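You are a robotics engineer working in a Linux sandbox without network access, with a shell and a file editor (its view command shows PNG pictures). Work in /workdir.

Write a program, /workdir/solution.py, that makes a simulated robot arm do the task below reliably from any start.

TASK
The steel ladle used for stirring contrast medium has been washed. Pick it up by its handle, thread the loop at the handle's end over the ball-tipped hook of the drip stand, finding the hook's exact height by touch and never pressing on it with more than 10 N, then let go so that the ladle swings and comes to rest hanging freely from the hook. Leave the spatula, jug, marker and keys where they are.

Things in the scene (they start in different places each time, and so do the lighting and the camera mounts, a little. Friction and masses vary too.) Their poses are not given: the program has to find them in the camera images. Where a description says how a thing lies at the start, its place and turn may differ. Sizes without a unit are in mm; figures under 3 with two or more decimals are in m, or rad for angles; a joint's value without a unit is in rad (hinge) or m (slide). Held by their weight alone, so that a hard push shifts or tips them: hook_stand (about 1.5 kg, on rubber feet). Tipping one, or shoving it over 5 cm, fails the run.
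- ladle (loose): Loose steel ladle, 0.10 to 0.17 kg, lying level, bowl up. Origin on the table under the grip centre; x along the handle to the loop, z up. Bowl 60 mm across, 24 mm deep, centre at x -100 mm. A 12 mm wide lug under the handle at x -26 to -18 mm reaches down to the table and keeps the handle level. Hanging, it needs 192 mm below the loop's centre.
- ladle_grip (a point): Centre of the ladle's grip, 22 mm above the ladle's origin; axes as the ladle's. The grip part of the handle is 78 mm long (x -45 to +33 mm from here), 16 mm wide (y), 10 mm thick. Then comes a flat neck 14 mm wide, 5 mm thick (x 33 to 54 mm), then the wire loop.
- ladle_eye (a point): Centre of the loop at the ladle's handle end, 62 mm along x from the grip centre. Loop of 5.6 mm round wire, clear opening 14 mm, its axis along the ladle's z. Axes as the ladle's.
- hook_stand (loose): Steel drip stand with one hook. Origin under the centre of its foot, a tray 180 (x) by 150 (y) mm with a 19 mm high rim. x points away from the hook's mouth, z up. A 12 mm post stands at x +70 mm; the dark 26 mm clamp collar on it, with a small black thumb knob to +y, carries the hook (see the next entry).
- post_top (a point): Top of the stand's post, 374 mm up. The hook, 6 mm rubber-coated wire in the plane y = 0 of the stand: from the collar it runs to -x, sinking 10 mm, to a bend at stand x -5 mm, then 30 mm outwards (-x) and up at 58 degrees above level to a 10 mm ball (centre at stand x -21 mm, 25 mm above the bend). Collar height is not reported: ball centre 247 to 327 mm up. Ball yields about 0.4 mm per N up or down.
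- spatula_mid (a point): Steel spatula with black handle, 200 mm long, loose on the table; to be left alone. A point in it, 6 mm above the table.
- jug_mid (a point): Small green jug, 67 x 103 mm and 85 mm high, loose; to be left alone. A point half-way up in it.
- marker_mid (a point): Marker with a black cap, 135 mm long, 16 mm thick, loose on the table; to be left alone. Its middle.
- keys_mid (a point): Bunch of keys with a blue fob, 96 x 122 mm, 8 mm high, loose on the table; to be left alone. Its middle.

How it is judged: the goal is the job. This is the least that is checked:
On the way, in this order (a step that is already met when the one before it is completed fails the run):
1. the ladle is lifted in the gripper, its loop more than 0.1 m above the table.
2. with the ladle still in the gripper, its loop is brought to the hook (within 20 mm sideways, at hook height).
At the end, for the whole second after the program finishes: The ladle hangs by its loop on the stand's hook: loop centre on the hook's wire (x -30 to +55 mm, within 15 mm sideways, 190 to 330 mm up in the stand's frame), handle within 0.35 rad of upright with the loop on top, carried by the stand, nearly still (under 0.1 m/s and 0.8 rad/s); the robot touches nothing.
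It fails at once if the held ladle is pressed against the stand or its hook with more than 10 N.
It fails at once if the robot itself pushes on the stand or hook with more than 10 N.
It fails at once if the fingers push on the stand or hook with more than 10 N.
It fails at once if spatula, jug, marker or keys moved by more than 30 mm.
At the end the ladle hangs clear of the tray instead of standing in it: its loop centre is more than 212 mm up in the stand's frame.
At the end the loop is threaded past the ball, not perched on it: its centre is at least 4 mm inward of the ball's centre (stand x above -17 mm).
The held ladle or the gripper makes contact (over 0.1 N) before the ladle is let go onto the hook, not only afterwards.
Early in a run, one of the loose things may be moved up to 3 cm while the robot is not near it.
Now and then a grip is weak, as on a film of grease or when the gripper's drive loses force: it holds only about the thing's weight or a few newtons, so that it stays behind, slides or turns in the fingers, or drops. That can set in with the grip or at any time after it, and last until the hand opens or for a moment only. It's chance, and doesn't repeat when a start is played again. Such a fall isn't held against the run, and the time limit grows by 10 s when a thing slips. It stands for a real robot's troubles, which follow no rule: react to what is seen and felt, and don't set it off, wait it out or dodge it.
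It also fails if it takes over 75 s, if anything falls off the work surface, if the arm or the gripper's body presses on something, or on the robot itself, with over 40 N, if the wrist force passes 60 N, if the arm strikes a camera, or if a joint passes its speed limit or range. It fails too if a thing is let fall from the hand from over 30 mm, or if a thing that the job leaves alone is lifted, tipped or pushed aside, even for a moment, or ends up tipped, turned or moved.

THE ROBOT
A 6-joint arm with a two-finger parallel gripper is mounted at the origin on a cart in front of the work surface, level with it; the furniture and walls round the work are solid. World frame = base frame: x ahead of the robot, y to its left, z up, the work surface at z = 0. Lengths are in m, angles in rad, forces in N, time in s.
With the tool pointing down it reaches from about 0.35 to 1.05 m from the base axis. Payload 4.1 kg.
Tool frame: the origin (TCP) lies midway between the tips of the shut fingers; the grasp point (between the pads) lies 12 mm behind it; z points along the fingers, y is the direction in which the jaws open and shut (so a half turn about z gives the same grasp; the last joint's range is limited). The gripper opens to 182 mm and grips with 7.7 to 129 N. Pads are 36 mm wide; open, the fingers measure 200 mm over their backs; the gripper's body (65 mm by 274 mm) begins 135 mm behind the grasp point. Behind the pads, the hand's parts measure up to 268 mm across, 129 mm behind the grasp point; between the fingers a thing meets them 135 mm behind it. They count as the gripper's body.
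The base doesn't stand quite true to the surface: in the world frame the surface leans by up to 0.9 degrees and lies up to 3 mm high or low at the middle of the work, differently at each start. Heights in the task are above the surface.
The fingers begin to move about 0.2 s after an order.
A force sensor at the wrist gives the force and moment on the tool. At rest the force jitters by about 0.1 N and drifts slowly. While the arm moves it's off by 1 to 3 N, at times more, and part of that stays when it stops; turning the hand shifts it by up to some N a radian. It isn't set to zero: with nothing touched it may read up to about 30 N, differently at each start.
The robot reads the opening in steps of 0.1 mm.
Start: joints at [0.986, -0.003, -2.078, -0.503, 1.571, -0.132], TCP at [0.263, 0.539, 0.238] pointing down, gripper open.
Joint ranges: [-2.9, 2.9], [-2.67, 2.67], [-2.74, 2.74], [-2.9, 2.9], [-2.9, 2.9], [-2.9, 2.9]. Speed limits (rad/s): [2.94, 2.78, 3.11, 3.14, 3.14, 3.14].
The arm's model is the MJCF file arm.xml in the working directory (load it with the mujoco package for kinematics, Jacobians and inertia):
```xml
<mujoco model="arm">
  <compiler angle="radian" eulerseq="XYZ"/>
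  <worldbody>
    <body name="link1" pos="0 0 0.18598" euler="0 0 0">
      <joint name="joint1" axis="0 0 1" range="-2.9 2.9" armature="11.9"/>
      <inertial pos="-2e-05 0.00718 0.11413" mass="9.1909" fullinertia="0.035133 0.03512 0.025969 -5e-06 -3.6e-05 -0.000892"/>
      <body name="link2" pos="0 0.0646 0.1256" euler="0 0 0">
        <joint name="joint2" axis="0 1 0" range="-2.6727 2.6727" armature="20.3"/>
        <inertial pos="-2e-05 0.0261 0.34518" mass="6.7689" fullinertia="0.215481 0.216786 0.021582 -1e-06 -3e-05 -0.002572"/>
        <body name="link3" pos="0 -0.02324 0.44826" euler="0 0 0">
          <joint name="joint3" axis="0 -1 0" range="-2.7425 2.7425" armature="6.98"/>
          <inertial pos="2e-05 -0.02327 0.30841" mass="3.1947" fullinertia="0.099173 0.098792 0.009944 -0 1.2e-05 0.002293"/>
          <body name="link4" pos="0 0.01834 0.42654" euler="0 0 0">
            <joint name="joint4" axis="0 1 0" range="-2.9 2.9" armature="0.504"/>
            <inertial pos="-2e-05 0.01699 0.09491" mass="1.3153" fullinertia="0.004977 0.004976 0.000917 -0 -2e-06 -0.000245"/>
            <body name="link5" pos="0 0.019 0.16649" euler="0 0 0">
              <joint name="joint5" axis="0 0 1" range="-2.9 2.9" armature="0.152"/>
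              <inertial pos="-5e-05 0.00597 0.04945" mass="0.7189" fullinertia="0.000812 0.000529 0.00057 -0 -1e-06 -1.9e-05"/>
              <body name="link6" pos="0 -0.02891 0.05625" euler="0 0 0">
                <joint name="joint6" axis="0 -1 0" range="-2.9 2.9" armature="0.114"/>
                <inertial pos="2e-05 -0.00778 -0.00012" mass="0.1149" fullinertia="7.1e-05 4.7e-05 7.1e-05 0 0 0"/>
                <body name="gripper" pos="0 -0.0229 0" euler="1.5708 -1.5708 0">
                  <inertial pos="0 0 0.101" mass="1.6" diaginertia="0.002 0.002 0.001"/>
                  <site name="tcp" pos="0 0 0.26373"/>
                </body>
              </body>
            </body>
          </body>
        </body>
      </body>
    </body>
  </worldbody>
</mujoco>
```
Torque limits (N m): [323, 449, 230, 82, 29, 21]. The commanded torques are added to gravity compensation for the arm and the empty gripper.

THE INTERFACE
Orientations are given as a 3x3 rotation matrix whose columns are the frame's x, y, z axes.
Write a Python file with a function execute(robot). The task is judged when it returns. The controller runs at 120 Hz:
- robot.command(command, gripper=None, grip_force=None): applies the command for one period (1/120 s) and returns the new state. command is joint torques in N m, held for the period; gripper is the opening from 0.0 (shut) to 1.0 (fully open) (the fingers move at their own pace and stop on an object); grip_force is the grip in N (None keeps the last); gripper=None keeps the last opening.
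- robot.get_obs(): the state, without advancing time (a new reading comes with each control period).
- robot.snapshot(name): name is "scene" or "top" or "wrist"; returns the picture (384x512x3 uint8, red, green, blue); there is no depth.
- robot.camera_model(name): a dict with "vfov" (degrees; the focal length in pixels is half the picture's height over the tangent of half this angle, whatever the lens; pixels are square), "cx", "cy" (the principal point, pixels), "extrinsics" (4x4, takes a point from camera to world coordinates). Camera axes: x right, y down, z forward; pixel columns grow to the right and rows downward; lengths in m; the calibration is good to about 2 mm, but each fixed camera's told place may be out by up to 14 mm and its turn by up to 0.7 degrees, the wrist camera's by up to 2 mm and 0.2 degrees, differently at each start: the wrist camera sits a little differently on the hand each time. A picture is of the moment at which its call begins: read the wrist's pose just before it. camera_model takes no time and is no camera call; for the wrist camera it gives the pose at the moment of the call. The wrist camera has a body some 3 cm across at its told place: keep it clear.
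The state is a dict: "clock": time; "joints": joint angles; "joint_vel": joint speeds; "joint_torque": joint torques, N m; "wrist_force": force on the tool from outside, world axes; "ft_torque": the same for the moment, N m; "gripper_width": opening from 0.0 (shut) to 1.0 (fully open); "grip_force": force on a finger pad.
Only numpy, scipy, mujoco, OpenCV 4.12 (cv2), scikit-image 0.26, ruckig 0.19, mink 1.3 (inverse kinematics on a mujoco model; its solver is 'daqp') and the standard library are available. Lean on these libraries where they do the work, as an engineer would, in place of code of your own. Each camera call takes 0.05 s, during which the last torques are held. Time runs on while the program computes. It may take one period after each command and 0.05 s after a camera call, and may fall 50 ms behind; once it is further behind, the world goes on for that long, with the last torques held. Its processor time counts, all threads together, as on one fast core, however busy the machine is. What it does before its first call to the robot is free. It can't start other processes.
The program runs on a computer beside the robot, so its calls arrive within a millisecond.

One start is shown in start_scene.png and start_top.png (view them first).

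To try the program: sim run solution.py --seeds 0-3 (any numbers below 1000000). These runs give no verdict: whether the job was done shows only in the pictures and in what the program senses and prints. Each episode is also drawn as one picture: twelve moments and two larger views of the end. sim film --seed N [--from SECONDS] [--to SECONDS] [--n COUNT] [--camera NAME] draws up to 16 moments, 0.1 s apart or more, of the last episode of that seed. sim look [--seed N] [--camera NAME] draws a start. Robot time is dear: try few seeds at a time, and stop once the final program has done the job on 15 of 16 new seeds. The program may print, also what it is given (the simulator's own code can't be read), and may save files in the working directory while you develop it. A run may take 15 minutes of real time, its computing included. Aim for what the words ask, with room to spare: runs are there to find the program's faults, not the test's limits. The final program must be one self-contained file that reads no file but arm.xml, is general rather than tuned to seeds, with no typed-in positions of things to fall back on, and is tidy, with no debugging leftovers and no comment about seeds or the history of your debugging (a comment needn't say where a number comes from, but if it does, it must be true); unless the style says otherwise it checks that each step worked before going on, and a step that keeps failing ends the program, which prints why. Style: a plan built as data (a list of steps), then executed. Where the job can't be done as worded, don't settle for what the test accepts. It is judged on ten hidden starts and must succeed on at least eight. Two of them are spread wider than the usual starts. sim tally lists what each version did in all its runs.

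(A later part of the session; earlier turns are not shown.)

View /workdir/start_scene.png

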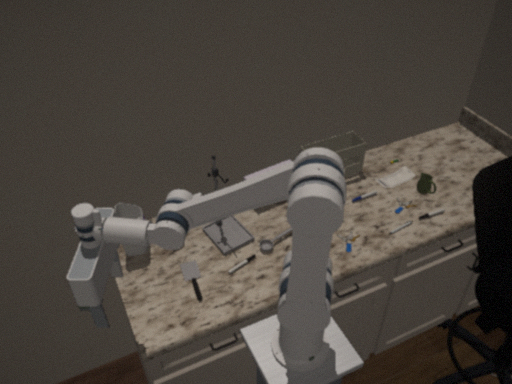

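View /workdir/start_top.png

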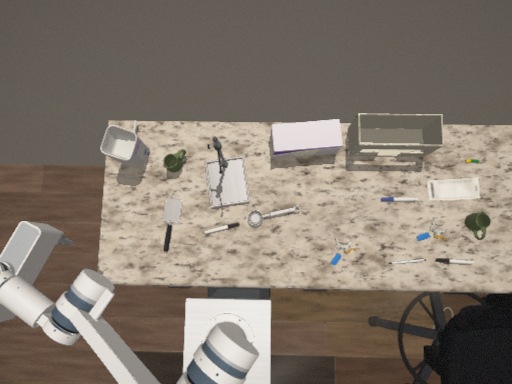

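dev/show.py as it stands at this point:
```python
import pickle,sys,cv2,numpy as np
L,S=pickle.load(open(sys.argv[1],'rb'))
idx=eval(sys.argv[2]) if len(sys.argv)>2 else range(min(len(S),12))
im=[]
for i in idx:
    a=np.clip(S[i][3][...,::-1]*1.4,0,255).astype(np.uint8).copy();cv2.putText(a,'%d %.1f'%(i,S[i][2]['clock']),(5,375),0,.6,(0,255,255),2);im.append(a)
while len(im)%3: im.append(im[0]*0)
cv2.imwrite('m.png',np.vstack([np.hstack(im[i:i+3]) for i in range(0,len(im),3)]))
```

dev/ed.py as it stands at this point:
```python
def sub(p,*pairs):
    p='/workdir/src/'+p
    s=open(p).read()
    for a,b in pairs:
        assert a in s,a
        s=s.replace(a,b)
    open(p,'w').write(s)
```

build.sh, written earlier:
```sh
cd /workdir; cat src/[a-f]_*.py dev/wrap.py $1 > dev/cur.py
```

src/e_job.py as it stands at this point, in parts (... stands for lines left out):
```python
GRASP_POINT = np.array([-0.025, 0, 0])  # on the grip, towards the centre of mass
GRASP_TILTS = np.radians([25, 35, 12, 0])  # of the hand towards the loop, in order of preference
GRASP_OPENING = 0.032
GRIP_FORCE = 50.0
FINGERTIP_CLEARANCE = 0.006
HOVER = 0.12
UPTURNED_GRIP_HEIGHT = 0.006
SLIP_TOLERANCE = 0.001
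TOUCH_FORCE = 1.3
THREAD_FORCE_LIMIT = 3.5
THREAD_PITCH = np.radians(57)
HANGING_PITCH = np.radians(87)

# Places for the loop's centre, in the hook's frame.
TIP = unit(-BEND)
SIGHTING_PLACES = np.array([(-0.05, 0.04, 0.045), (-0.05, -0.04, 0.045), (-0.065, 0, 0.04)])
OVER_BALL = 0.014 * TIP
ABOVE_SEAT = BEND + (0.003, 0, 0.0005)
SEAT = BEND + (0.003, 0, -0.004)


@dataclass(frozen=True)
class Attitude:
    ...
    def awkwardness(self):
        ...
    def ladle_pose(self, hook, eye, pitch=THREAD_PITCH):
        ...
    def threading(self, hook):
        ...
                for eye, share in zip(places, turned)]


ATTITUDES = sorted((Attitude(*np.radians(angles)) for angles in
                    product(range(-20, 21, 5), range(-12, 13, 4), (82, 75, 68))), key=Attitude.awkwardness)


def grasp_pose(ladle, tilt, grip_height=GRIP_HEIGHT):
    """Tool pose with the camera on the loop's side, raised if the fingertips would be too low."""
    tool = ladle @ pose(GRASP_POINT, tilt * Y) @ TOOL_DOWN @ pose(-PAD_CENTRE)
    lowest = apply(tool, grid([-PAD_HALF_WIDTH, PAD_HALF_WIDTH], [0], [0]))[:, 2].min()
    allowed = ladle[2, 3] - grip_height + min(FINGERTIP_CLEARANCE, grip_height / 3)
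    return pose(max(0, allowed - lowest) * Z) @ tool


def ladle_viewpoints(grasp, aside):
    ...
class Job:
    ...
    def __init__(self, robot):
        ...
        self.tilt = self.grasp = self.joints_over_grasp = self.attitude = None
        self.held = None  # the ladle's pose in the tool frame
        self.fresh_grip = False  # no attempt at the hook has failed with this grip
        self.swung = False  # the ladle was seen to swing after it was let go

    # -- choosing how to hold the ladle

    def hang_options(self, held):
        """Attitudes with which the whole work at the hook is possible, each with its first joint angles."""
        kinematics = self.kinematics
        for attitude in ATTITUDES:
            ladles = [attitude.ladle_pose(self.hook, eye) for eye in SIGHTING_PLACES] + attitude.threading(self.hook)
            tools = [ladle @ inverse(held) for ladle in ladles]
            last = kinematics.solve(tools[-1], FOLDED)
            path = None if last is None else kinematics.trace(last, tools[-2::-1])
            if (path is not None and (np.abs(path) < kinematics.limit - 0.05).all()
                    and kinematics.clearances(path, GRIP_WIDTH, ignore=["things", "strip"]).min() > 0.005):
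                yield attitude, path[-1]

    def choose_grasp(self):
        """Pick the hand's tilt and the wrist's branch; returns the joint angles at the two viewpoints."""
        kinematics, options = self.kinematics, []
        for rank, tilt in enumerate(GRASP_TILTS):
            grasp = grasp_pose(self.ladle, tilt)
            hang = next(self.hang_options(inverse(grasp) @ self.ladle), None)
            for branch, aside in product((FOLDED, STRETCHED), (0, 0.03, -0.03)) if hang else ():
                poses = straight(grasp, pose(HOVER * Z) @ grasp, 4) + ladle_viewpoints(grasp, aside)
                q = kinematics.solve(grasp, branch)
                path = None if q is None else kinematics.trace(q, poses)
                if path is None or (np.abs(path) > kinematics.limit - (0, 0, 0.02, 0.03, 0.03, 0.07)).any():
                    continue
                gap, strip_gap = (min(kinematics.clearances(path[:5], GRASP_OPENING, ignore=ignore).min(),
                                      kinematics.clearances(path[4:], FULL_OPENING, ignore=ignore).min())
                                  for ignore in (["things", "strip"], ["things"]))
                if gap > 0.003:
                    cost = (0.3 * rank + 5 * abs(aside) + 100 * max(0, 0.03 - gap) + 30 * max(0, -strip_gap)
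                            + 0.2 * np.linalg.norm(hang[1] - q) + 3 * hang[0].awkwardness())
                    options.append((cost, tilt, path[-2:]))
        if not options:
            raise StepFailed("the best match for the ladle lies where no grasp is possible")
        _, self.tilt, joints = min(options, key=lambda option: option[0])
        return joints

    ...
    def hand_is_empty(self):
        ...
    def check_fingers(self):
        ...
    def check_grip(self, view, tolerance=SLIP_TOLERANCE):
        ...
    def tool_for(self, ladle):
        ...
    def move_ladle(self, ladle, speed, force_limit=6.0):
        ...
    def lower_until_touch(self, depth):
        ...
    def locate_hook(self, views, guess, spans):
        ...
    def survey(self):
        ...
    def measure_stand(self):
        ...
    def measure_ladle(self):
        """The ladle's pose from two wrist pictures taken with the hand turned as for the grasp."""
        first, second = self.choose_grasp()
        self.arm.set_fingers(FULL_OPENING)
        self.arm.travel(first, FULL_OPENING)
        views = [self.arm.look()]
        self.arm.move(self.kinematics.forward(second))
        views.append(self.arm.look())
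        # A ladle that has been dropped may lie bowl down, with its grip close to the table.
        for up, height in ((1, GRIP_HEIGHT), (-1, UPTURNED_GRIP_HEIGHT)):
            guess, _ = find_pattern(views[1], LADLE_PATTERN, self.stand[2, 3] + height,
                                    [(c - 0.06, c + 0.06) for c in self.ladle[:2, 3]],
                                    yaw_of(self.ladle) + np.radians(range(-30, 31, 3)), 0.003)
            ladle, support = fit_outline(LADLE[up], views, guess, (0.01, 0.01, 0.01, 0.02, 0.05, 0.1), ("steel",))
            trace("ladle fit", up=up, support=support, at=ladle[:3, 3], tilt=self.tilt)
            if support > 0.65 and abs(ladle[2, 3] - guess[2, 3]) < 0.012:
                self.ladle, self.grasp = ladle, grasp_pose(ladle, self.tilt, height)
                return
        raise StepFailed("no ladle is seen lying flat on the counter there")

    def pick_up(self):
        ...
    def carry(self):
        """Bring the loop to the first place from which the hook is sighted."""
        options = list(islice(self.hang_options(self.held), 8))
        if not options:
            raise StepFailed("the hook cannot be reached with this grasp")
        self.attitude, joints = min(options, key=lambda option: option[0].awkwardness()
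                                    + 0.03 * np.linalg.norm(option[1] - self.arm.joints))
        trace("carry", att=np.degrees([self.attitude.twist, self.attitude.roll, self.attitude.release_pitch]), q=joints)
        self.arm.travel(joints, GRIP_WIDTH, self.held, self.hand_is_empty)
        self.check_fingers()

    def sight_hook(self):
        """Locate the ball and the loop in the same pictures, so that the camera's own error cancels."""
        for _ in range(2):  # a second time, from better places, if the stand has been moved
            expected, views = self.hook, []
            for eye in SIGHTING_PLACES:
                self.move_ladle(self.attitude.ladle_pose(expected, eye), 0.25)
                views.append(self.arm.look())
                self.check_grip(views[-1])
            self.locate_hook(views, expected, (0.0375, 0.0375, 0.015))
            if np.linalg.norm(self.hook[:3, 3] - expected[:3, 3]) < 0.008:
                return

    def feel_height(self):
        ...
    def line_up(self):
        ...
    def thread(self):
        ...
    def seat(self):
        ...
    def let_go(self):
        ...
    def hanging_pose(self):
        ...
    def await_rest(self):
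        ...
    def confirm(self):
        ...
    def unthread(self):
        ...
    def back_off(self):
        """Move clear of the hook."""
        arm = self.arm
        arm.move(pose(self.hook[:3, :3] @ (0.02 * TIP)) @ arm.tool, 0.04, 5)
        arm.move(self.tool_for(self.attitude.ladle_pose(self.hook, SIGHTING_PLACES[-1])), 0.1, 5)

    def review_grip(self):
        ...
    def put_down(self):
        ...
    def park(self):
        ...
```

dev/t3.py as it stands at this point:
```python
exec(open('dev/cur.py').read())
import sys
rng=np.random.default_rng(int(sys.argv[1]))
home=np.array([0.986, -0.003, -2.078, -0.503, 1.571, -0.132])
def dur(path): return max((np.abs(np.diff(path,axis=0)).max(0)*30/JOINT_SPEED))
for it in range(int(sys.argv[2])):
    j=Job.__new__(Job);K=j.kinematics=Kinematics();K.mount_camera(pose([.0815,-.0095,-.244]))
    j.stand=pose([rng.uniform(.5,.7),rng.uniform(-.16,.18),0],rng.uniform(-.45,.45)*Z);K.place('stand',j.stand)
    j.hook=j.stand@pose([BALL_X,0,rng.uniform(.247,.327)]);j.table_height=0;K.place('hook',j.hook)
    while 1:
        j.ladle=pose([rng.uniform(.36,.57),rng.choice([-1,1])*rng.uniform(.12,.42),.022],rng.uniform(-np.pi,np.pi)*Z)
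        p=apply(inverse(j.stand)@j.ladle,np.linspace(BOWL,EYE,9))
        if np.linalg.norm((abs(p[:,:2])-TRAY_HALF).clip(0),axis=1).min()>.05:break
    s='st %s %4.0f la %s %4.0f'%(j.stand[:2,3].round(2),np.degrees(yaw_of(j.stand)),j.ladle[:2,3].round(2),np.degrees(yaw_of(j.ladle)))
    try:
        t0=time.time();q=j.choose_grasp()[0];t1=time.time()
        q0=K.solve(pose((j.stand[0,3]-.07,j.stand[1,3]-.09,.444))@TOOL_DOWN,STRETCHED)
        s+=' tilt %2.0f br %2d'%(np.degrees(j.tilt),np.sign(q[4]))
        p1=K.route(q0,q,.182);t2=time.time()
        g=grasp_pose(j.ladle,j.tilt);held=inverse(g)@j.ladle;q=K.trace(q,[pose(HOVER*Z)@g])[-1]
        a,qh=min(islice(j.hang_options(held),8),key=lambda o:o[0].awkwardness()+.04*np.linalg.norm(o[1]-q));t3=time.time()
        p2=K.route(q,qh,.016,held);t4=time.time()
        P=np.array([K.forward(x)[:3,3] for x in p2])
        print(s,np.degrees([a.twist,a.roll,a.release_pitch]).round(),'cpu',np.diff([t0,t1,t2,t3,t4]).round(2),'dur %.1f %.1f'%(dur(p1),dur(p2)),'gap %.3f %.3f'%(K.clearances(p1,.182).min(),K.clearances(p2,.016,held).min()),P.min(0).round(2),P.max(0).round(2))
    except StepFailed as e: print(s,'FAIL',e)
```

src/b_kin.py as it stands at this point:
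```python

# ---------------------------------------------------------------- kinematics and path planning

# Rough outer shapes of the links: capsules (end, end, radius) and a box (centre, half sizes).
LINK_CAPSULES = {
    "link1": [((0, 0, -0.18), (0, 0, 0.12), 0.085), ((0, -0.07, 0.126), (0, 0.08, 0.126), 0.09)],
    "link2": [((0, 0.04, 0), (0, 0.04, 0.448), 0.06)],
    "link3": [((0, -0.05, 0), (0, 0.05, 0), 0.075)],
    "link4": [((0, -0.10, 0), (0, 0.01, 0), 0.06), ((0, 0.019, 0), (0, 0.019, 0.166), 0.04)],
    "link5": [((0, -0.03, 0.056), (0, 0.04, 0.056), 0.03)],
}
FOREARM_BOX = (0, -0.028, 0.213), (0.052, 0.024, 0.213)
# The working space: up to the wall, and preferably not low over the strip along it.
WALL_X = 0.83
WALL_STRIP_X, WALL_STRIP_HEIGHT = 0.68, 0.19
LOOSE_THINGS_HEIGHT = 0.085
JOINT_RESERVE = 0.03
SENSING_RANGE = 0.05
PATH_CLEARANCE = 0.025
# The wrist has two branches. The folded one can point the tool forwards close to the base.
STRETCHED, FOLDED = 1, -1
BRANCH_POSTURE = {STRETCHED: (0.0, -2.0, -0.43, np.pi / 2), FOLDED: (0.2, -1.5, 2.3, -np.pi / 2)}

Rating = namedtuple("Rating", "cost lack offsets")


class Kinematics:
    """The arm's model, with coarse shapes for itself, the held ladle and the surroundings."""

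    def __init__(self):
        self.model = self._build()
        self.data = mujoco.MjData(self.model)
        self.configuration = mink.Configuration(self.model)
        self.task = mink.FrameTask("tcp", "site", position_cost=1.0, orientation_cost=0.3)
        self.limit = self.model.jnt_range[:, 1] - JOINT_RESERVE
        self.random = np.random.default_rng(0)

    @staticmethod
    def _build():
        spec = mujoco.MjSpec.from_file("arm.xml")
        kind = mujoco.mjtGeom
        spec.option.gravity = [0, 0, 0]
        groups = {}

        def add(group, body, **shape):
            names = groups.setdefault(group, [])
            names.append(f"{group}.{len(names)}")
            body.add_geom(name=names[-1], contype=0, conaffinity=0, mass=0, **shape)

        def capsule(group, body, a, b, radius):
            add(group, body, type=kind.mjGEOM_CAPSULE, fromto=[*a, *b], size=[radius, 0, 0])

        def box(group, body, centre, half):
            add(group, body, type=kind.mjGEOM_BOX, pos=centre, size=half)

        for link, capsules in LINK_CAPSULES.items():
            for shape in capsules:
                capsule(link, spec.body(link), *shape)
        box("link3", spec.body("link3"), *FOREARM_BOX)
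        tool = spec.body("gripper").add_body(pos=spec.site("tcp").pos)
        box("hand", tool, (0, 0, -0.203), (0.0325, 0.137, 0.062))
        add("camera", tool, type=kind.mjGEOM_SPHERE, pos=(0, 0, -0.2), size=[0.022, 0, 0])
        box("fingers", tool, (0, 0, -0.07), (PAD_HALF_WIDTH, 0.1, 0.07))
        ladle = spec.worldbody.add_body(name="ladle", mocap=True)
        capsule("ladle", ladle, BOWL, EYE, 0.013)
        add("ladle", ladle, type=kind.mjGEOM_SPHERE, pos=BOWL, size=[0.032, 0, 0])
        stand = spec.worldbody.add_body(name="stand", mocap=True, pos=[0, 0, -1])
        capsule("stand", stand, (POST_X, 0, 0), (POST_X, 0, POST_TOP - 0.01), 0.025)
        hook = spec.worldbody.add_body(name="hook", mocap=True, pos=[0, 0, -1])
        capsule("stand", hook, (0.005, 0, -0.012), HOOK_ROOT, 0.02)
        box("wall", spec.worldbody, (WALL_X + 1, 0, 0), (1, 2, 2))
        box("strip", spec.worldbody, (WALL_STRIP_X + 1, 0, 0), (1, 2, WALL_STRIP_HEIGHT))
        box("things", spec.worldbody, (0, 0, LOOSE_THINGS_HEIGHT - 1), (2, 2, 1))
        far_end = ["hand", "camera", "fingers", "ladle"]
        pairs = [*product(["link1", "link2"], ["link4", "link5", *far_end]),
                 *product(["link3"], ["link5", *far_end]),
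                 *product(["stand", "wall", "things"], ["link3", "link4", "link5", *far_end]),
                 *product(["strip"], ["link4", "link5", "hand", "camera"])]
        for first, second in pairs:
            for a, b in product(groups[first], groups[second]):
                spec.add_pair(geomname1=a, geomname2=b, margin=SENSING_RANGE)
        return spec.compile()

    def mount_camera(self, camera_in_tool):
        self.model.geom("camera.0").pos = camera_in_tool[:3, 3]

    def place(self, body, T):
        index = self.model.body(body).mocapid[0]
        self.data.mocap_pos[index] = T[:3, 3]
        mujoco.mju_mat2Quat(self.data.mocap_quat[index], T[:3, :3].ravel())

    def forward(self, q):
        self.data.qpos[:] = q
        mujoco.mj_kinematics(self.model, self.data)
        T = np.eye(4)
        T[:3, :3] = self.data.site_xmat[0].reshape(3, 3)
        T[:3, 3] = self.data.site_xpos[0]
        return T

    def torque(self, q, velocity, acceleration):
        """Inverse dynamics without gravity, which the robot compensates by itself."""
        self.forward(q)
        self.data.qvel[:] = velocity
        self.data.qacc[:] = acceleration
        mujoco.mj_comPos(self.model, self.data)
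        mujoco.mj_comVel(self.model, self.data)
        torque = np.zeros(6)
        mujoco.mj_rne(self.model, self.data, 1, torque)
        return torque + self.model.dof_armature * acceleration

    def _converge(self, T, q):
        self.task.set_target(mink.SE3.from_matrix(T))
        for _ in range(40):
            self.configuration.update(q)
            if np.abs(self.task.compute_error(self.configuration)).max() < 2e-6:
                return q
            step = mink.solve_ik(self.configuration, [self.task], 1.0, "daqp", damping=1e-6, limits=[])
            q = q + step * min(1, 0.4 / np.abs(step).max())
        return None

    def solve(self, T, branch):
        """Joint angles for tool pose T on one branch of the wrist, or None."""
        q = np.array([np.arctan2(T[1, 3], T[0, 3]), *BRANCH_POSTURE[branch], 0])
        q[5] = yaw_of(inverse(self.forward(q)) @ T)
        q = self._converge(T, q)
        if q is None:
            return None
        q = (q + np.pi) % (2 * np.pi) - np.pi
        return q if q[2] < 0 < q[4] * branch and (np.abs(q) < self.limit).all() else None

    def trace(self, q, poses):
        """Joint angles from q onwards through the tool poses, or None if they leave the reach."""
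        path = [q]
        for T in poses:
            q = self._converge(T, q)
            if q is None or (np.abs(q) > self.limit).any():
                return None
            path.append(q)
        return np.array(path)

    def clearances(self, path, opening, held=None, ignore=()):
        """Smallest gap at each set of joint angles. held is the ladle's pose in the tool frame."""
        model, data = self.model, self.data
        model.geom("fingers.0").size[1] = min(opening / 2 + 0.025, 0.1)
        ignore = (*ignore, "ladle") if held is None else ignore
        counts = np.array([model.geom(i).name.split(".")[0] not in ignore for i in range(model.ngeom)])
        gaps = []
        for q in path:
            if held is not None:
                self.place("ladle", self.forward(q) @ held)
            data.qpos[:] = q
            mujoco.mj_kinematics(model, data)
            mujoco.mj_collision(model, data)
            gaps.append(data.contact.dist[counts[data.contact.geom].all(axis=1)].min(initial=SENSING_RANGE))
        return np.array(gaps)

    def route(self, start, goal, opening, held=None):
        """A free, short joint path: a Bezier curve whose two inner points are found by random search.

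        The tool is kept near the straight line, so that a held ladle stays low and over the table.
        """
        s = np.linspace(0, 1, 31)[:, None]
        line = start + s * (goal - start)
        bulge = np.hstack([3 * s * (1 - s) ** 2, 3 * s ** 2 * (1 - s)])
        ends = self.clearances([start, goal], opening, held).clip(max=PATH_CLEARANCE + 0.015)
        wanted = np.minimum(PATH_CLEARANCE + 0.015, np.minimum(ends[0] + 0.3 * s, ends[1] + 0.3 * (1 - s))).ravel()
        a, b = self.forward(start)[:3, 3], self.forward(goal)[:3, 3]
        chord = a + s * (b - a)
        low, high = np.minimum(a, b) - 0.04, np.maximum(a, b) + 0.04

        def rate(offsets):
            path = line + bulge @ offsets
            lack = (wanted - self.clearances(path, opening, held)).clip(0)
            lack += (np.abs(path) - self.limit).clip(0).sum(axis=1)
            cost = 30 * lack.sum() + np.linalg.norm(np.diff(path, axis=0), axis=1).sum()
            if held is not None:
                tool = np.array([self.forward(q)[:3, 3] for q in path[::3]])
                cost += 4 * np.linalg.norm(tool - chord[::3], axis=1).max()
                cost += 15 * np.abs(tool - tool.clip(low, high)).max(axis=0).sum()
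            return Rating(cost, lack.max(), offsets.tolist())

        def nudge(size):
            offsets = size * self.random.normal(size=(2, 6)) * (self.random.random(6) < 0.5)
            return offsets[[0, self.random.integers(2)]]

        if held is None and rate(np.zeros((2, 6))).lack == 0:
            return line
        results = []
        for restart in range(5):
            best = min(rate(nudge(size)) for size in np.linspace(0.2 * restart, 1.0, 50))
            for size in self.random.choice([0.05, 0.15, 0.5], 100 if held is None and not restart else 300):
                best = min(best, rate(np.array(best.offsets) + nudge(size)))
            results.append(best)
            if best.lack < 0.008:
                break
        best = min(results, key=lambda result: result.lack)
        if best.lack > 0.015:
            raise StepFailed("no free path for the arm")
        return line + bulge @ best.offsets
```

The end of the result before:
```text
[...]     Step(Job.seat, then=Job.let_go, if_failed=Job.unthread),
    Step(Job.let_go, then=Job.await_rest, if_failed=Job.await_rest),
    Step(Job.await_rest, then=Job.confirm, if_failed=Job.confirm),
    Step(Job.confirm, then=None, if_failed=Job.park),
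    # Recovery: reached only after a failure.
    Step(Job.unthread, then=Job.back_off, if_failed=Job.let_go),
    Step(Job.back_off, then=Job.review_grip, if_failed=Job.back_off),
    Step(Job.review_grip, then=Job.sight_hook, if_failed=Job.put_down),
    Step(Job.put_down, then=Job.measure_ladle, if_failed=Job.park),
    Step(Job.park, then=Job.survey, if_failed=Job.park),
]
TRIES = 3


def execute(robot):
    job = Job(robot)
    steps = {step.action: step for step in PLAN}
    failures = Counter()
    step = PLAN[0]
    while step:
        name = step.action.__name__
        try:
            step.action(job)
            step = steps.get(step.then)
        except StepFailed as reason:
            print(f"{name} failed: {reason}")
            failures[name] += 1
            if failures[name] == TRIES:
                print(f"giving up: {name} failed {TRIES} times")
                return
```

```bash
cd /workdir; python - <<'E'
import re
s=open('solution.py').read()
s=s.replace("turned)]\n\nATTITUDES","turned)]\n\n\nATTITUDES")
open('solution.py','w').write(s)
L=s.split('\n')
for i,l in enumerate(L):
    if l and not l[0].isspace() and i>1 and L[i-1]=='' and L[i-2].startswith('    '): print(i+1,l)
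E
sim run solution.py --seeds 1000-1007
```

```text
seed 1000: ran (34.57 s, 1.12 s of it while the program computed)
  peaks (forces smoothed over 0.04 s; joint_speed as a share of its limit): {'wrist_N': 4.63, 'joint_speed': 0.7}
  printed:
    ball felt at z = 0.2875 m, seen at 0.2882 m
    loop seated on the hook with 2.1 N
    the ladle hangs on the hook
seed 1001: ran (30.5 s, 0.88 s of it while the program computed)
  peaks (forces smoothed over 0.04 s; joint_speed as a share of its limit): {'wrist_N': 4.8, 'joint_speed': 0.61}
  printed:
    ball felt at z = 0.2514 m, seen at 0.2505 m
    loop seated on the hook with 1.9 N
    the ladle hangs on the hook
seed 1002: ran (30.32 s, 0.99 s of it while the program computed)
  peaks (forces smoothed over 0.04 s; joint_speed as a share of its limit): {'wrist_N': 5.01, 'joint_speed': 0.63}
  printed:
    ball felt at z = 0.2754 m, seen at 0.2747 m
    loop seated on the hook with 1.8 N
    the ladle hangs on the hook
seed 1003: ran (33.16 s, 1.02 s of it while the program computed)
  peaks (forces smoothed over 0.04 s; joint_speed as a share of its limit): {'wrist_N': 6.02, 'joint_speed': 0.61}
  printed:
    ball felt at z = 0.3063 m, seen at 0.3056 m
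    loop seated on the hook with 2.0 N
    the ladle hangs on the hook
seed 1004: ran (20.15 s, 1.61 s of it while the program computed)
  peaks (forces smoothed over 0.04 s; joint_speed as a share of its limit): {'wrist_N': 6.19, 'joint_speed': 0.57}
  printed:
    measure_ladle failed: no ladle is seen lying flat on the counter there
    measure_ladle failed: no ladle is seen lying flat on the counter there
    measure_ladle failed: no ladle is seen lying flat on the counter there
    giving up: measure_ladle failed 3 times
seed 1005: ran (32.2 s, 0.96 s of it while the program computed)
  peaks (forces smoothed over 0.04 s; joint_speed as a share of its limit): {'wrist_N': 4.54, 'joint_speed': 0.64}
  printed:
    ball felt at z = 0.3158 m, seen at 0.3143 m
    loop seated on the hook with 2.1 N
    the ladle hangs on the hook
seed 1006: ran (38.27 s, 1.29 s of it while the program computed)
  peaks (forces smoothed over 0.04 s; joint_speed as a share of its limit): {'wrist_N': 8.44, 'joint_speed': 0.55}
  printed:
    measure_stand failed: the tray's outline does not fit
    ball felt at z = 0.3118 m, seen at 0.3122 m
    loop seated on the hook with 2.0 N
    the ladle hangs on the hook
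seed 1007: ran (34.76 s, 1.24 s of it while the program computed)
  peaks (forces smoothed over 0.04 s; joint_speed as a share of its limit): {'wrist_N': 4.48, 'joint_speed': 0.61}
  printed:
    ball felt at z = 0.2938 m, seen at 0.2942 m
    loop seated on the hook with 1.9 N
    the ladle hangs on the hook
seed 1000 drawn, picture: /workdir/pics/film_36_1000.png
seed 1001 drawn, picture: /workdir/pics/film_36_1001.png
seed 1002 drawn, picture: /workdir/pics/film_36_1002.png
seed 1003 drawn, picture: /workdir/pics/film_36_1003.png
seed 1004 drawn, picture: /workdir/pics/film_36_1004.png
seed 1005 drawn, picture: /workdir/pics/film_36_1005.png
seed 1006 drawn, picture: /workdir/pics/film_36_1006.png
seed 1007 drawn, picture: /workdir/pics/film_36_1007.png
8 run
```

```bash
cd /workdir; sh dev/build.sh; sim run dev/cur.py --seeds 1004 | tee /tmp/o | cut -c1-250; python dev/show.py $(grep -o 'data/run.*pkl' /tmp/o) "[0,1,2,3,4,5]"
```

View /workdir/m.png

```text
seed 1004: ran (20.12 s, 1.57 s of it while the program computed)
  peaks (forces smoothed over 0.04 s; joint_speed as a share of its limit): {'wrist_N': 6.12, 'joint_speed': 0.57}
  printed:
    [0.0 survey]  0.05 tray contrast=0.8113 at=[ 0.614 -0.052  0.019] yaw=-0.0873
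     0.17 ladle contrast=0.7513 at=[ 0.574 -0.164  0.022] yaw=0.6981
    [0.2 measure_stand]  2.47 hook support=1.0 ball=1.0 at=[ 0.5685 -0.0386  0.2989] yaw=-0.0657
    [2.5 measure_ladle]  4.42 ladle fit up=1.0 support=0.6018 at=[ 0.5815 -0.1484  0.0219] tilt=0.0
    measure_ladle failed: no ladle is seen lying flat on the counter there
    [4.5 park] [8.1 survey]  8.34 ladle contrast=0.7321 at=[ 0.574 -0.164  0.022] yaw=0.6981
    [8.3 measure_stand] [8.3 measure_ladle] 11.53 ladle fit up=1.0 support=0.6018 at=[ 0.5816 -0.1483  0.0218] tilt=0.0
    measure_ladle failed: no ladle is seen lying flat on the counter there
    [11.6 park] [14.9 survey] 15.06 ladle contrast=0.7351 at=[ 0.574 -0.164  0.022] yaw=0.6981
    [15.1 measure_stand] [15.1 measure_ladle] 18.69 ladle fit up=1.0 support=0.6062 at=[ 0.5816 -0.1484  0.0218] tilt=0.0
    measure_ladle failed: no ladle is seen lying flat on the counter there
    giving up: measure_ladle failed 3 times
    data/run_2233815.pkl
seed 1004 drawn, picture: /workdir/pics/film_37_1004.png
1 run
```

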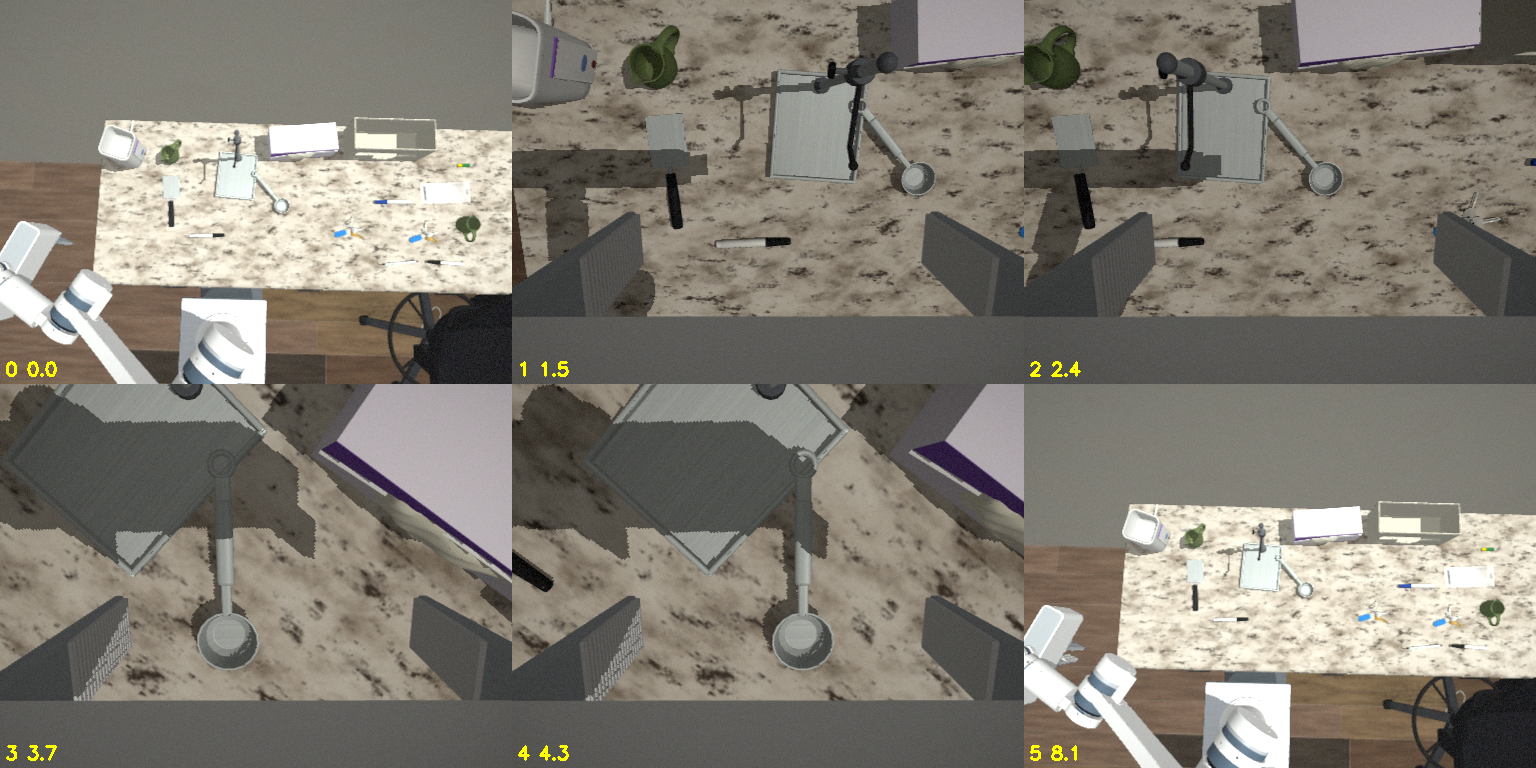

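```bash
cd /workdir; sed -i 's/if support > 0.65 and abs/if support > 0.45 and abs/' src/e_job.py; sh dev/build.sh; sim run dev/cur.py --seeds 1004 | tee /tmp/o | cut -c1-250; python dev/show.py $(grep -o 'data/run.*pkl' /tmp/o) "[5,6,7,10,11,-1]"
sed -e 's/j.ladle=pose(\[rng.uniform(.36,.57),rng.choice(\[-1,1\])\*rng.uniform(.12,.42),.022\]/j.ladle=pose([rng.uniform(.36,.60),rng.uniform(-.42,.42),.022]/' -e 's/if np.linalg.norm((abs(p\[:,:2\])-TRAY_HALF).clip(0),axis=1).min()>.05:break/dd=np.linalg.norm((abs(p[:,:2])-TRAY_HALF).clip(0),axis=1)\n        if dd[0]>.04 and dd[4]>.04 and dd.min()<.05:break/' dev/t3.py > dev/t3b.py;  export OMP_NUM_THREADS=1; for i in 0 1 2 3; do python dev/t3b.py $i 40 > /tmp/o$i & done; wait; cat /tmp/o[0-3] | grep -E "FAIL|gap (-|0.00)|gap [0-9.]+ (-|0.00)"; cat /tmp/o[0-3] | grep -o "tilt .."|sort|uniq -c
```

View /workdir/m.png

```text
seed 1004: ran (41.31 s, 2.39 s of it while the program computed)
  peaks (forces smoothed over 0.04 s; joint_speed as a share of its limit): {'wrist_N': 5.61, 'joint_speed': 0.59}
  printed:
    [0.0 survey]  0.12 tray contrast=0.8113 at=[ 0.614 -0.052  0.019] yaw=-0.0873
     0.25 ladle contrast=0.7513 at=[ 0.574 -0.164  0.022] yaw=0.6981
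    [0.2 measure_stand]  2.62 hook support=1.0 ball=1.0 at=[ 0.5685 -0.0387  0.2988] yaw=-0.0659
    [2.6 measure_ladle]  4.75 ladle fit up=1.0 support=0.6018 at=[ 0.5816 -0.1484  0.0218] tilt=0.0
    [4.8 pick_up] grip 0.82 1.4 [9.0 carry]  9.12 carry att=[15.  4. 75.]
    [13.7 sight_hook] grip 0.99 0.2 grip 0.78 0.3 grip 0.97 0.2 15.35 hook support=0.5037 ball=0.4783 at=[ 0.5678 -0.0389  0.2968] yaw=-0.0635
    [15.3 feel_height] grip 0.81 0.0 grip 0.85 0.3 19.74 touch f=[-0.4323 -0.2446  1.5609] down=0.0114
    grip 0.85 0.2 ball felt at z = 0.2963 m, seen at 0.2968 m
    [20.3 line_up] grip 0.90 0.2 [21.0 thread] [25.3 seat] 26.51 touch f=[ 0.1523 -0.1985  1.73  ] down=0.0044
    loop seated on the hook with 1.7 N
    [26.6 let_go] [28.3 await_rest] [39.9 confirm] 39.92 hang support=0.7326 eye=[-0.      0.0002 -0.    ] x=[0.0507 0.0141 0.9986]
    the ladle hangs on the hook
    data/run_2234557.pkl
seed 1004 drawn, picture: /workdir/pics/film_38_1004.png
1 run
st [ 0.58 -0.16]   13 la [ 0.46 -0.06]   31 tilt  0 br  1 [ 5.  0. 82.] cpu [0.09 0.08 0.05 0.39] dur 0.6 2.5 gap 0.009 0.009 [ 0.38 -0.15  0.13] [ 0.53 -0.04  0.36]
st [0.52 0.16]    9 la [0.53 0.06]  117 tilt  0 br -1 [20.  4. 75.] cpu [0.27 0.07 0.15 0.63] dur 2.2 1.7 gap 0.006 0.006 [0.37 0.   0.13] [0.59 0.16 0.28]
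st [0.61 0.17]   -4 la [0.54 0.29] -131 tilt  0 br  1 [-15.  -4.  75.] cpu [0.15 0.07 0.12 0.3 ] dur 1.6 5.4 gap 0.041 0.005 [0.5  0.24 0.13] [0.59 0.31 0.29]
st [ 0.56 -0.  ]  -23 la [ 0.54 -0.15]  128 tilt  0 br  1 [-10.  -4.  75.] cpu [0.12 0.07 0.11 0.28] dur 1.0 1.6 gap 0.007 0.007 [ 0.45 -0.21  0.13] [0.59 0.12 0.5 ]
st [0.5  0.05]  -10 la [ 0.52 -0.07]  142 FAIL the best match for the ladle lies where no grasp is possible
st [ 0.68 -0.04]   18 la [ 0.58 -0.17]  -26 FAIL the best match for the ladle lies where no grasp is possible
st [0.57 0.03]   25 la [0.37 0.07]  -27 FAIL the best match for the ladle lies where no grasp is possible
st [ 0.65 -0.11]   19 la [ 0.54 -0.23]  130 FAIL the best match for the ladle lies where no grasp is possible
st [ 0.5  -0.09]   25 la [0.55 0.07] -108 tilt  0 br  1 [ 5.  8. 68.] cpu [0.37 0.07 0.42 0.58] dur 1.6 4.3 gap 0.044 0.007 [ 0.4  -0.12  0.13] [0.57 0.12 0.49]
st [0.6  0.16]  -18 la [0.51 0.3 ]   33 tilt 35 br  1 [ 0.  0. 82.] cpu [0.07 0.07 0.03 0.31] dur 0.9 2.3 gap 0.030 -0.167 [0.41 0.24 0.14] [0.58 0.32 0.31]
st [0.56 0.13]   -5 la [0.6  0.02]  152 FAIL the best match for the ladle lies where no grasp is possible
st [ 0.53 -0.  ]   25 la [0.43 0.11]  -55 tilt  0 br  1 [ 5. 12. 75.] cpu [0.28 0.07 0.37 0.31] dur 1.0 2.8 gap 0.040 0.007 [ 0.35 -0.14  0.13] [0.5  0.13 0.41]
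st [ 0.54 -0.07]   20 la [ 0.4  -0.05]  -29 FAIL the best match for the ladle lies where no grasp is possible
st [0.54 0.  ]   -8 la [0.4  0.04]   66 tilt 35 br  1 [-20.   0.  82.] cpu [0.26 0.07 0.07 1.22] dur 1.3 2.1 gap 0.028 0.008 [0.38 0.02 0.14] [0.45 0.09 0.29]
st [ 0.51 -0.06]   -9 la [ 0.49 -0.2 ]  -22 FAIL the best match for the ladle lies where no grasp is possible
st [ 0.53 -0.1 ]   15 la [ 0.43 -0.02] -101 FAIL the best match for the ladle lies where no grasp is possible
st [ 0.59 -0.11]   22 la [ 0.57 -0.27]  152 FAIL the best match for the ladle lies where no grasp is possible
st [0.51 0.13]    7 la [0.42 0.24] -125 FAIL the best match for the ladle lies where no grasp is possible
st [0.53 0.03]  -18 la [0.54 0.2 ] -163 FAIL the best match for the ladle lies where no grasp is possible
st [ 0.58 -0.01]   -2 la [ 0.42 -0.02]  -75 tilt 35 br  1 [10.  4. 82.] cpu [0.18 0.07 0.07 0.3 ] dur 0.5 2.1 gap 0.030 0.006 [ 0.32 -0.27  0.14] [0.47 0.02 0.33]
st [0.63 0.05]    5 la [ 0.5  -0.03]  -43 FAIL the best match for the ladle lies where no grasp is possible
st [ 0.55 -0.05]  -22 la [0.39 0.03]  -72 FAIL the best match for the ladle lies where no grasp is possible
st [ 0.52 -0.08]   16 la [ 0.38 -0.06]   -8 FAIL the best match for the ladle lies where no grasp is possible
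st [0.51 0.17]   24 la [0.48 0.27] -115 FAIL the best match for the ladle lies where no grasp is possible
st [ 0.68 -0.12]  -15 la [0.59 0.02] -150 tilt 35 br  1 [15.  4. 82.] cpu [0.27 0.07 0.12 0.59] dur 1.6 2.8 gap 0.030 0.006 [ 0.54 -0.1   0.14] [0.63 0.08 0.29]
st [0.57 0.04]   -2 la [ 0.59 -0.06]   85 FAIL the best match for the ladle lies where no grasp is possible
     56 tilt  0
     48 tilt 12
     28 tilt 25
     12 tilt 35
```

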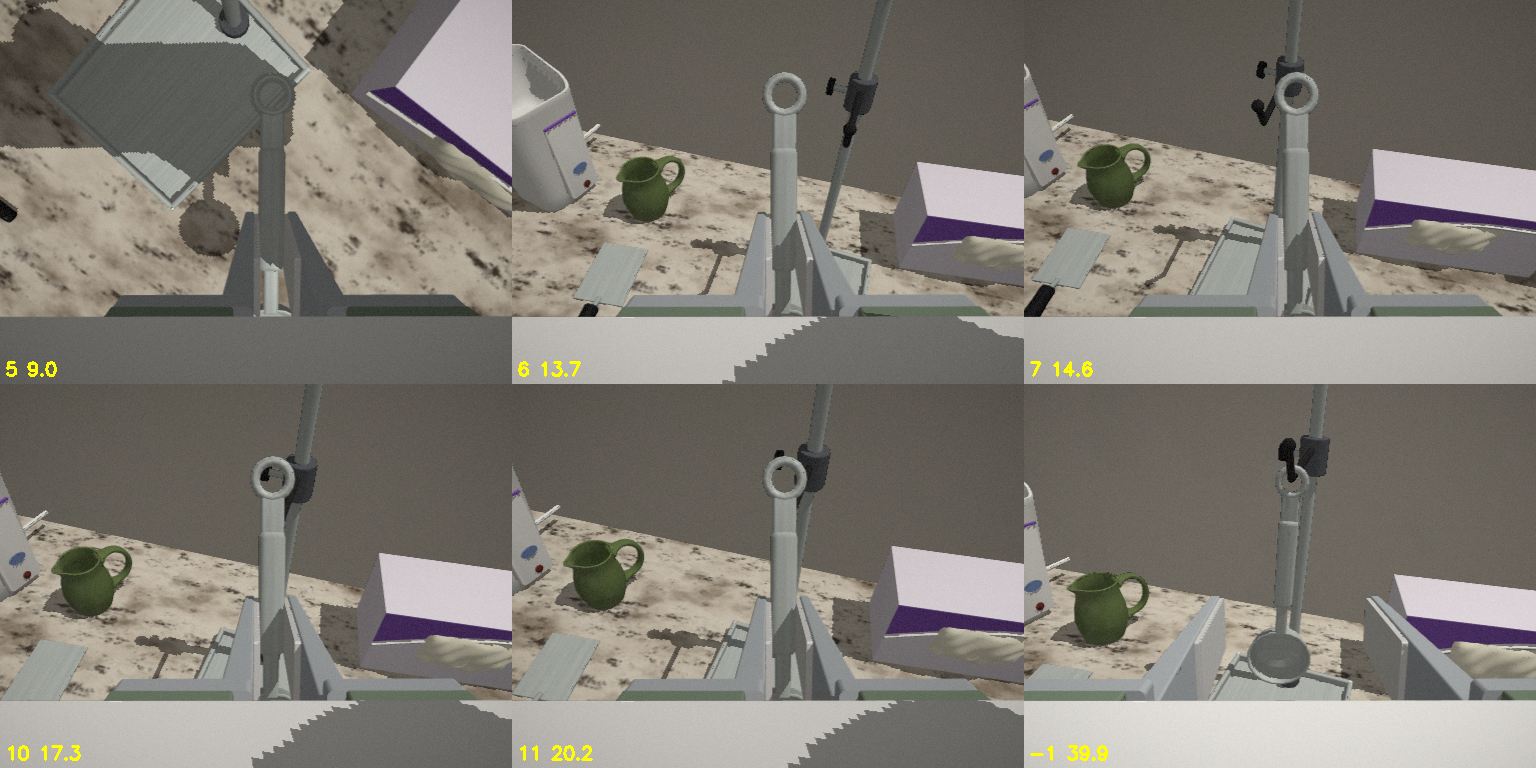

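```bash
cd /workdir; cat > dev/t10.py <<'E'
exec(open('dev/cur.py').read())
K=Kinematics();K.mount_camera(pose([.0815,-.0095,-.244]));rng=np.random.default_rng(0);bad=Counter();t=time.time()
for i in range(20000):
    q=rng.uniform([-1,-.3,-2.6,-2.8,-2.8,-2.8],[1,.9,-1,2.8,2.8,2.8]);K.clearances([q],.016);c=K.data.contact
    d={}
    for dist,g in zip(c.dist.copy(),c.geom.copy()): d[tuple(g)]=min(dist,d.get(tuple(g),1))
    for g,dist in d.items():
        ref=mujoco.mj_geomDistance(K.model,K.data,*g,.2,None)
        if ref>0 and abs(ref-dist)>.01: bad[K.model.geom(g[0]).name,K.model.geom(g[1]).name,dist<ref]+=1
print(bad,time.time()-t)
E
python dev/t10.py
```

```text
Counter({('link3.1', 'hand.0', np.True_): 157, ('link3.1', 'fingers.0', np.True_): 26, ('strip.0', 'hand.0', np.True_): 11, ('link3.1', 'hand.0', np.False_): 1}) 1.4025044441223145
```

```bash
cd /workdir; python - <<'E'
import sys;sys.path.insert(0,'/workdir/dev')
from ed import sub
sub('b_kin.py',('''            add(group, body, type=kind.mjGEOM_BOX, pos=centre, size=half)
''','''            # As a mesh, because the gap reported between two box primitives is not reliable.
            corners = np.array(list(product((-1, 1), repeat=3))) * half + centre
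            spec.add_mesh(name=group, uservert=corners.ravel())
            add(group, body, type=kind.mjGEOM_MESH, meshname=group)
'''),
('''box("fingers", tool, (0, 0, -0.07), (PAD_HALF_WIDTH, 0.1, 0.07))''','''add("fingers", tool, type=kind.mjGEOM_BOX, pos=(0, 0, -0.07), size=(PAD_HALF_WIDTH, 0.1, 0.07))'''),
('.clip(max=PATH_CLEARANCE + 0.015)','.clip(min=0)'))
sub('e_job.py',('''SIGHTING_PLACES = np.array([(-0.05, 0.04, 0.045), (-0.05, -0.04, 0.045), (-0.065, 0, 0.04)])
''',''),
('''def grasp_pose(''','''def sighting_places(tilt):
    """Places for the loop from which the camera sees the ball beyond it and higher in the picture."""
    ahead = np.array([np.sin(THREAD_PITCH - tilt), 0, -np.cos(THREAD_PITCH - tilt)])
    higher = np.cross(ahead, Y)
    return [side * Y - 0.066 * ahead - rise * higher for side, rise in ((0.04, 0.02), (-0.04, 0.02), (0, 0.033))]


def grasp_pose('''),
('def hang_options(self, held):','def hang_options(self, tilt, held):'),
('''            ladles = [attitude.ladle_pose(self.hook, eye) for eye in SIGHTING_PLACES] + attitude.threading(self.hook)
            tools = [ladle @ inverse(held) for ladle in ladles]
''','''            sightings = [attitude.ladle_pose(self.hook, eye) for eye in sighting_places(tilt)]
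            tools = [ladle @ inverse(held) for ladle in sightings + attitude.threading(self.hook)]
'''),
('self.hang_options(inverse','self.hang_options(tilt, inverse'),('self.hang_options(self.held)','self.hang_options(self.tilt, self.held)'),
('for eye in SIGHTING_PLACES:','for eye in sighting_places(self.tilt):'),
('''        arm.move(self.tool_for(self.attitude.ladle_pose(self.hook, SIGHTING_PLACES[-1])), 0.1, 5)''','''        arm.move(self.tool_for(self.attitude.ladle_pose(self.hook, sighting_places(self.tilt)[-1])), 0.1, 5)'''))
E
sed -i 's/j.hang_options(held)/j.hang_options(j.tilt,held)/' dev/t3.py dev/t3b.py; sh dev/build.sh; python dev/t10.py; python -c "
exec(open('dev/cur.py').read());print(sighting_places(.436),sighting_places(0))"; export OMP_NUM_THREADS=1; for p in t3 t3b; do for i in 0 1 2 3; do python dev/$p.py $i 40 > /tmp/o$i & done; wait; echo $p;cat /tmp/o[0-3] | grep -E "FAIL|gap -|gap [0-9.]+ -"|cut -c1-120; cat /tmp/o[0-3] | grep -o "tilt .."|sort|uniq -c; cat /tmp/o[0-3] | grep -o "cpu [^]]*" | tr -d '[' | awk '{print $2+$3+$4+$5}' | sort -n | tail -2; done
```

```text
Counter() 2.05911922454834
[array([-0.052 ,  0.04  ,  0.0454]), array([-0.052 , -0.04  ,  0.0454]), array([-0.063 ,  0.    ,  0.0385])] [array([-0.0662,  0.04  ,  0.0192]), array([-0.0662, -0.04  ,  0.0192]), array([-0.0733,  0.    ,  0.0083])]
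t3
      8 tilt 12
    139 tilt 25
     13 tilt 35
2.17
2.38
t3b
st [0.5  0.05]  -10 la [ 0.52 -0.07]  142 FAIL the best match for the ladle lies where no grasp is possible
st [ 0.68 -0.04]   18 la [ 0.58 -0.17]  -26 FAIL the best match for the ladle lies where no grasp is possible
st [0.57 0.03]   25 la [0.37 0.07]  -27 FAIL the best match for the ladle lies where no grasp is possible
st [ 0.65 -0.11]   19 la [ 0.54 -0.23]  130 FAIL the best match for the ladle lies where no grasp is possible
st [0.56 0.13]   -5 la [0.6  0.02]  152 FAIL the best match for the ladle lies where no grasp is possible
st [ 0.54 -0.07]   20 la [ 0.4  -0.05]  -29 FAIL the best match for the ladle lies where no grasp is possible
st [ 0.51 -0.06]   -9 la [ 0.49 -0.2 ]  -22 FAIL the best match for the ladle lies where no grasp is possible
st [ 0.53 -0.1 ]   15 la [ 0.43 -0.02] -101 FAIL the best match for the ladle lies where no grasp is possible
st [ 0.59 -0.11]   22 la [ 0.57 -0.27]  152 FAIL the best match for the ladle lies where no grasp is possible
st [0.51 0.13]    7 la [0.42 0.24] -125 FAIL the best match for the ladle lies where no grasp is possible
st [0.53 0.03]  -18 la [0.54 0.2 ] -163 FAIL the best match for the ladle lies where no grasp is possible
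st [0.63 0.05]    5 la [ 0.5  -0.03]  -43 FAIL the best match for the ladle lies where no grasp is possible
st [ 0.55 -0.05]  -22 la [0.39 0.03]  -72 FAIL the best match for the ladle lies where no grasp is possible
st [ 0.52 -0.08]   16 la [ 0.38 -0.06]   -8 FAIL the best match for the ladle lies where no grasp is possible
st [0.51 0.17]   24 la [0.48 0.27] -115 FAIL the best match for the ladle lies where no grasp is possible
st [0.51 0.04]   12 la [ 0.4  -0.01]   27 FAIL the best match for the ladle lies where no grasp is possible
st [0.57 0.04]   -2 la [ 0.59 -0.06]   85 FAIL the best match for the ladle lies where no grasp is possible
     54 tilt  0
     49 tilt 12
     28 tilt 25
     12 tilt 35
3
3.75
```

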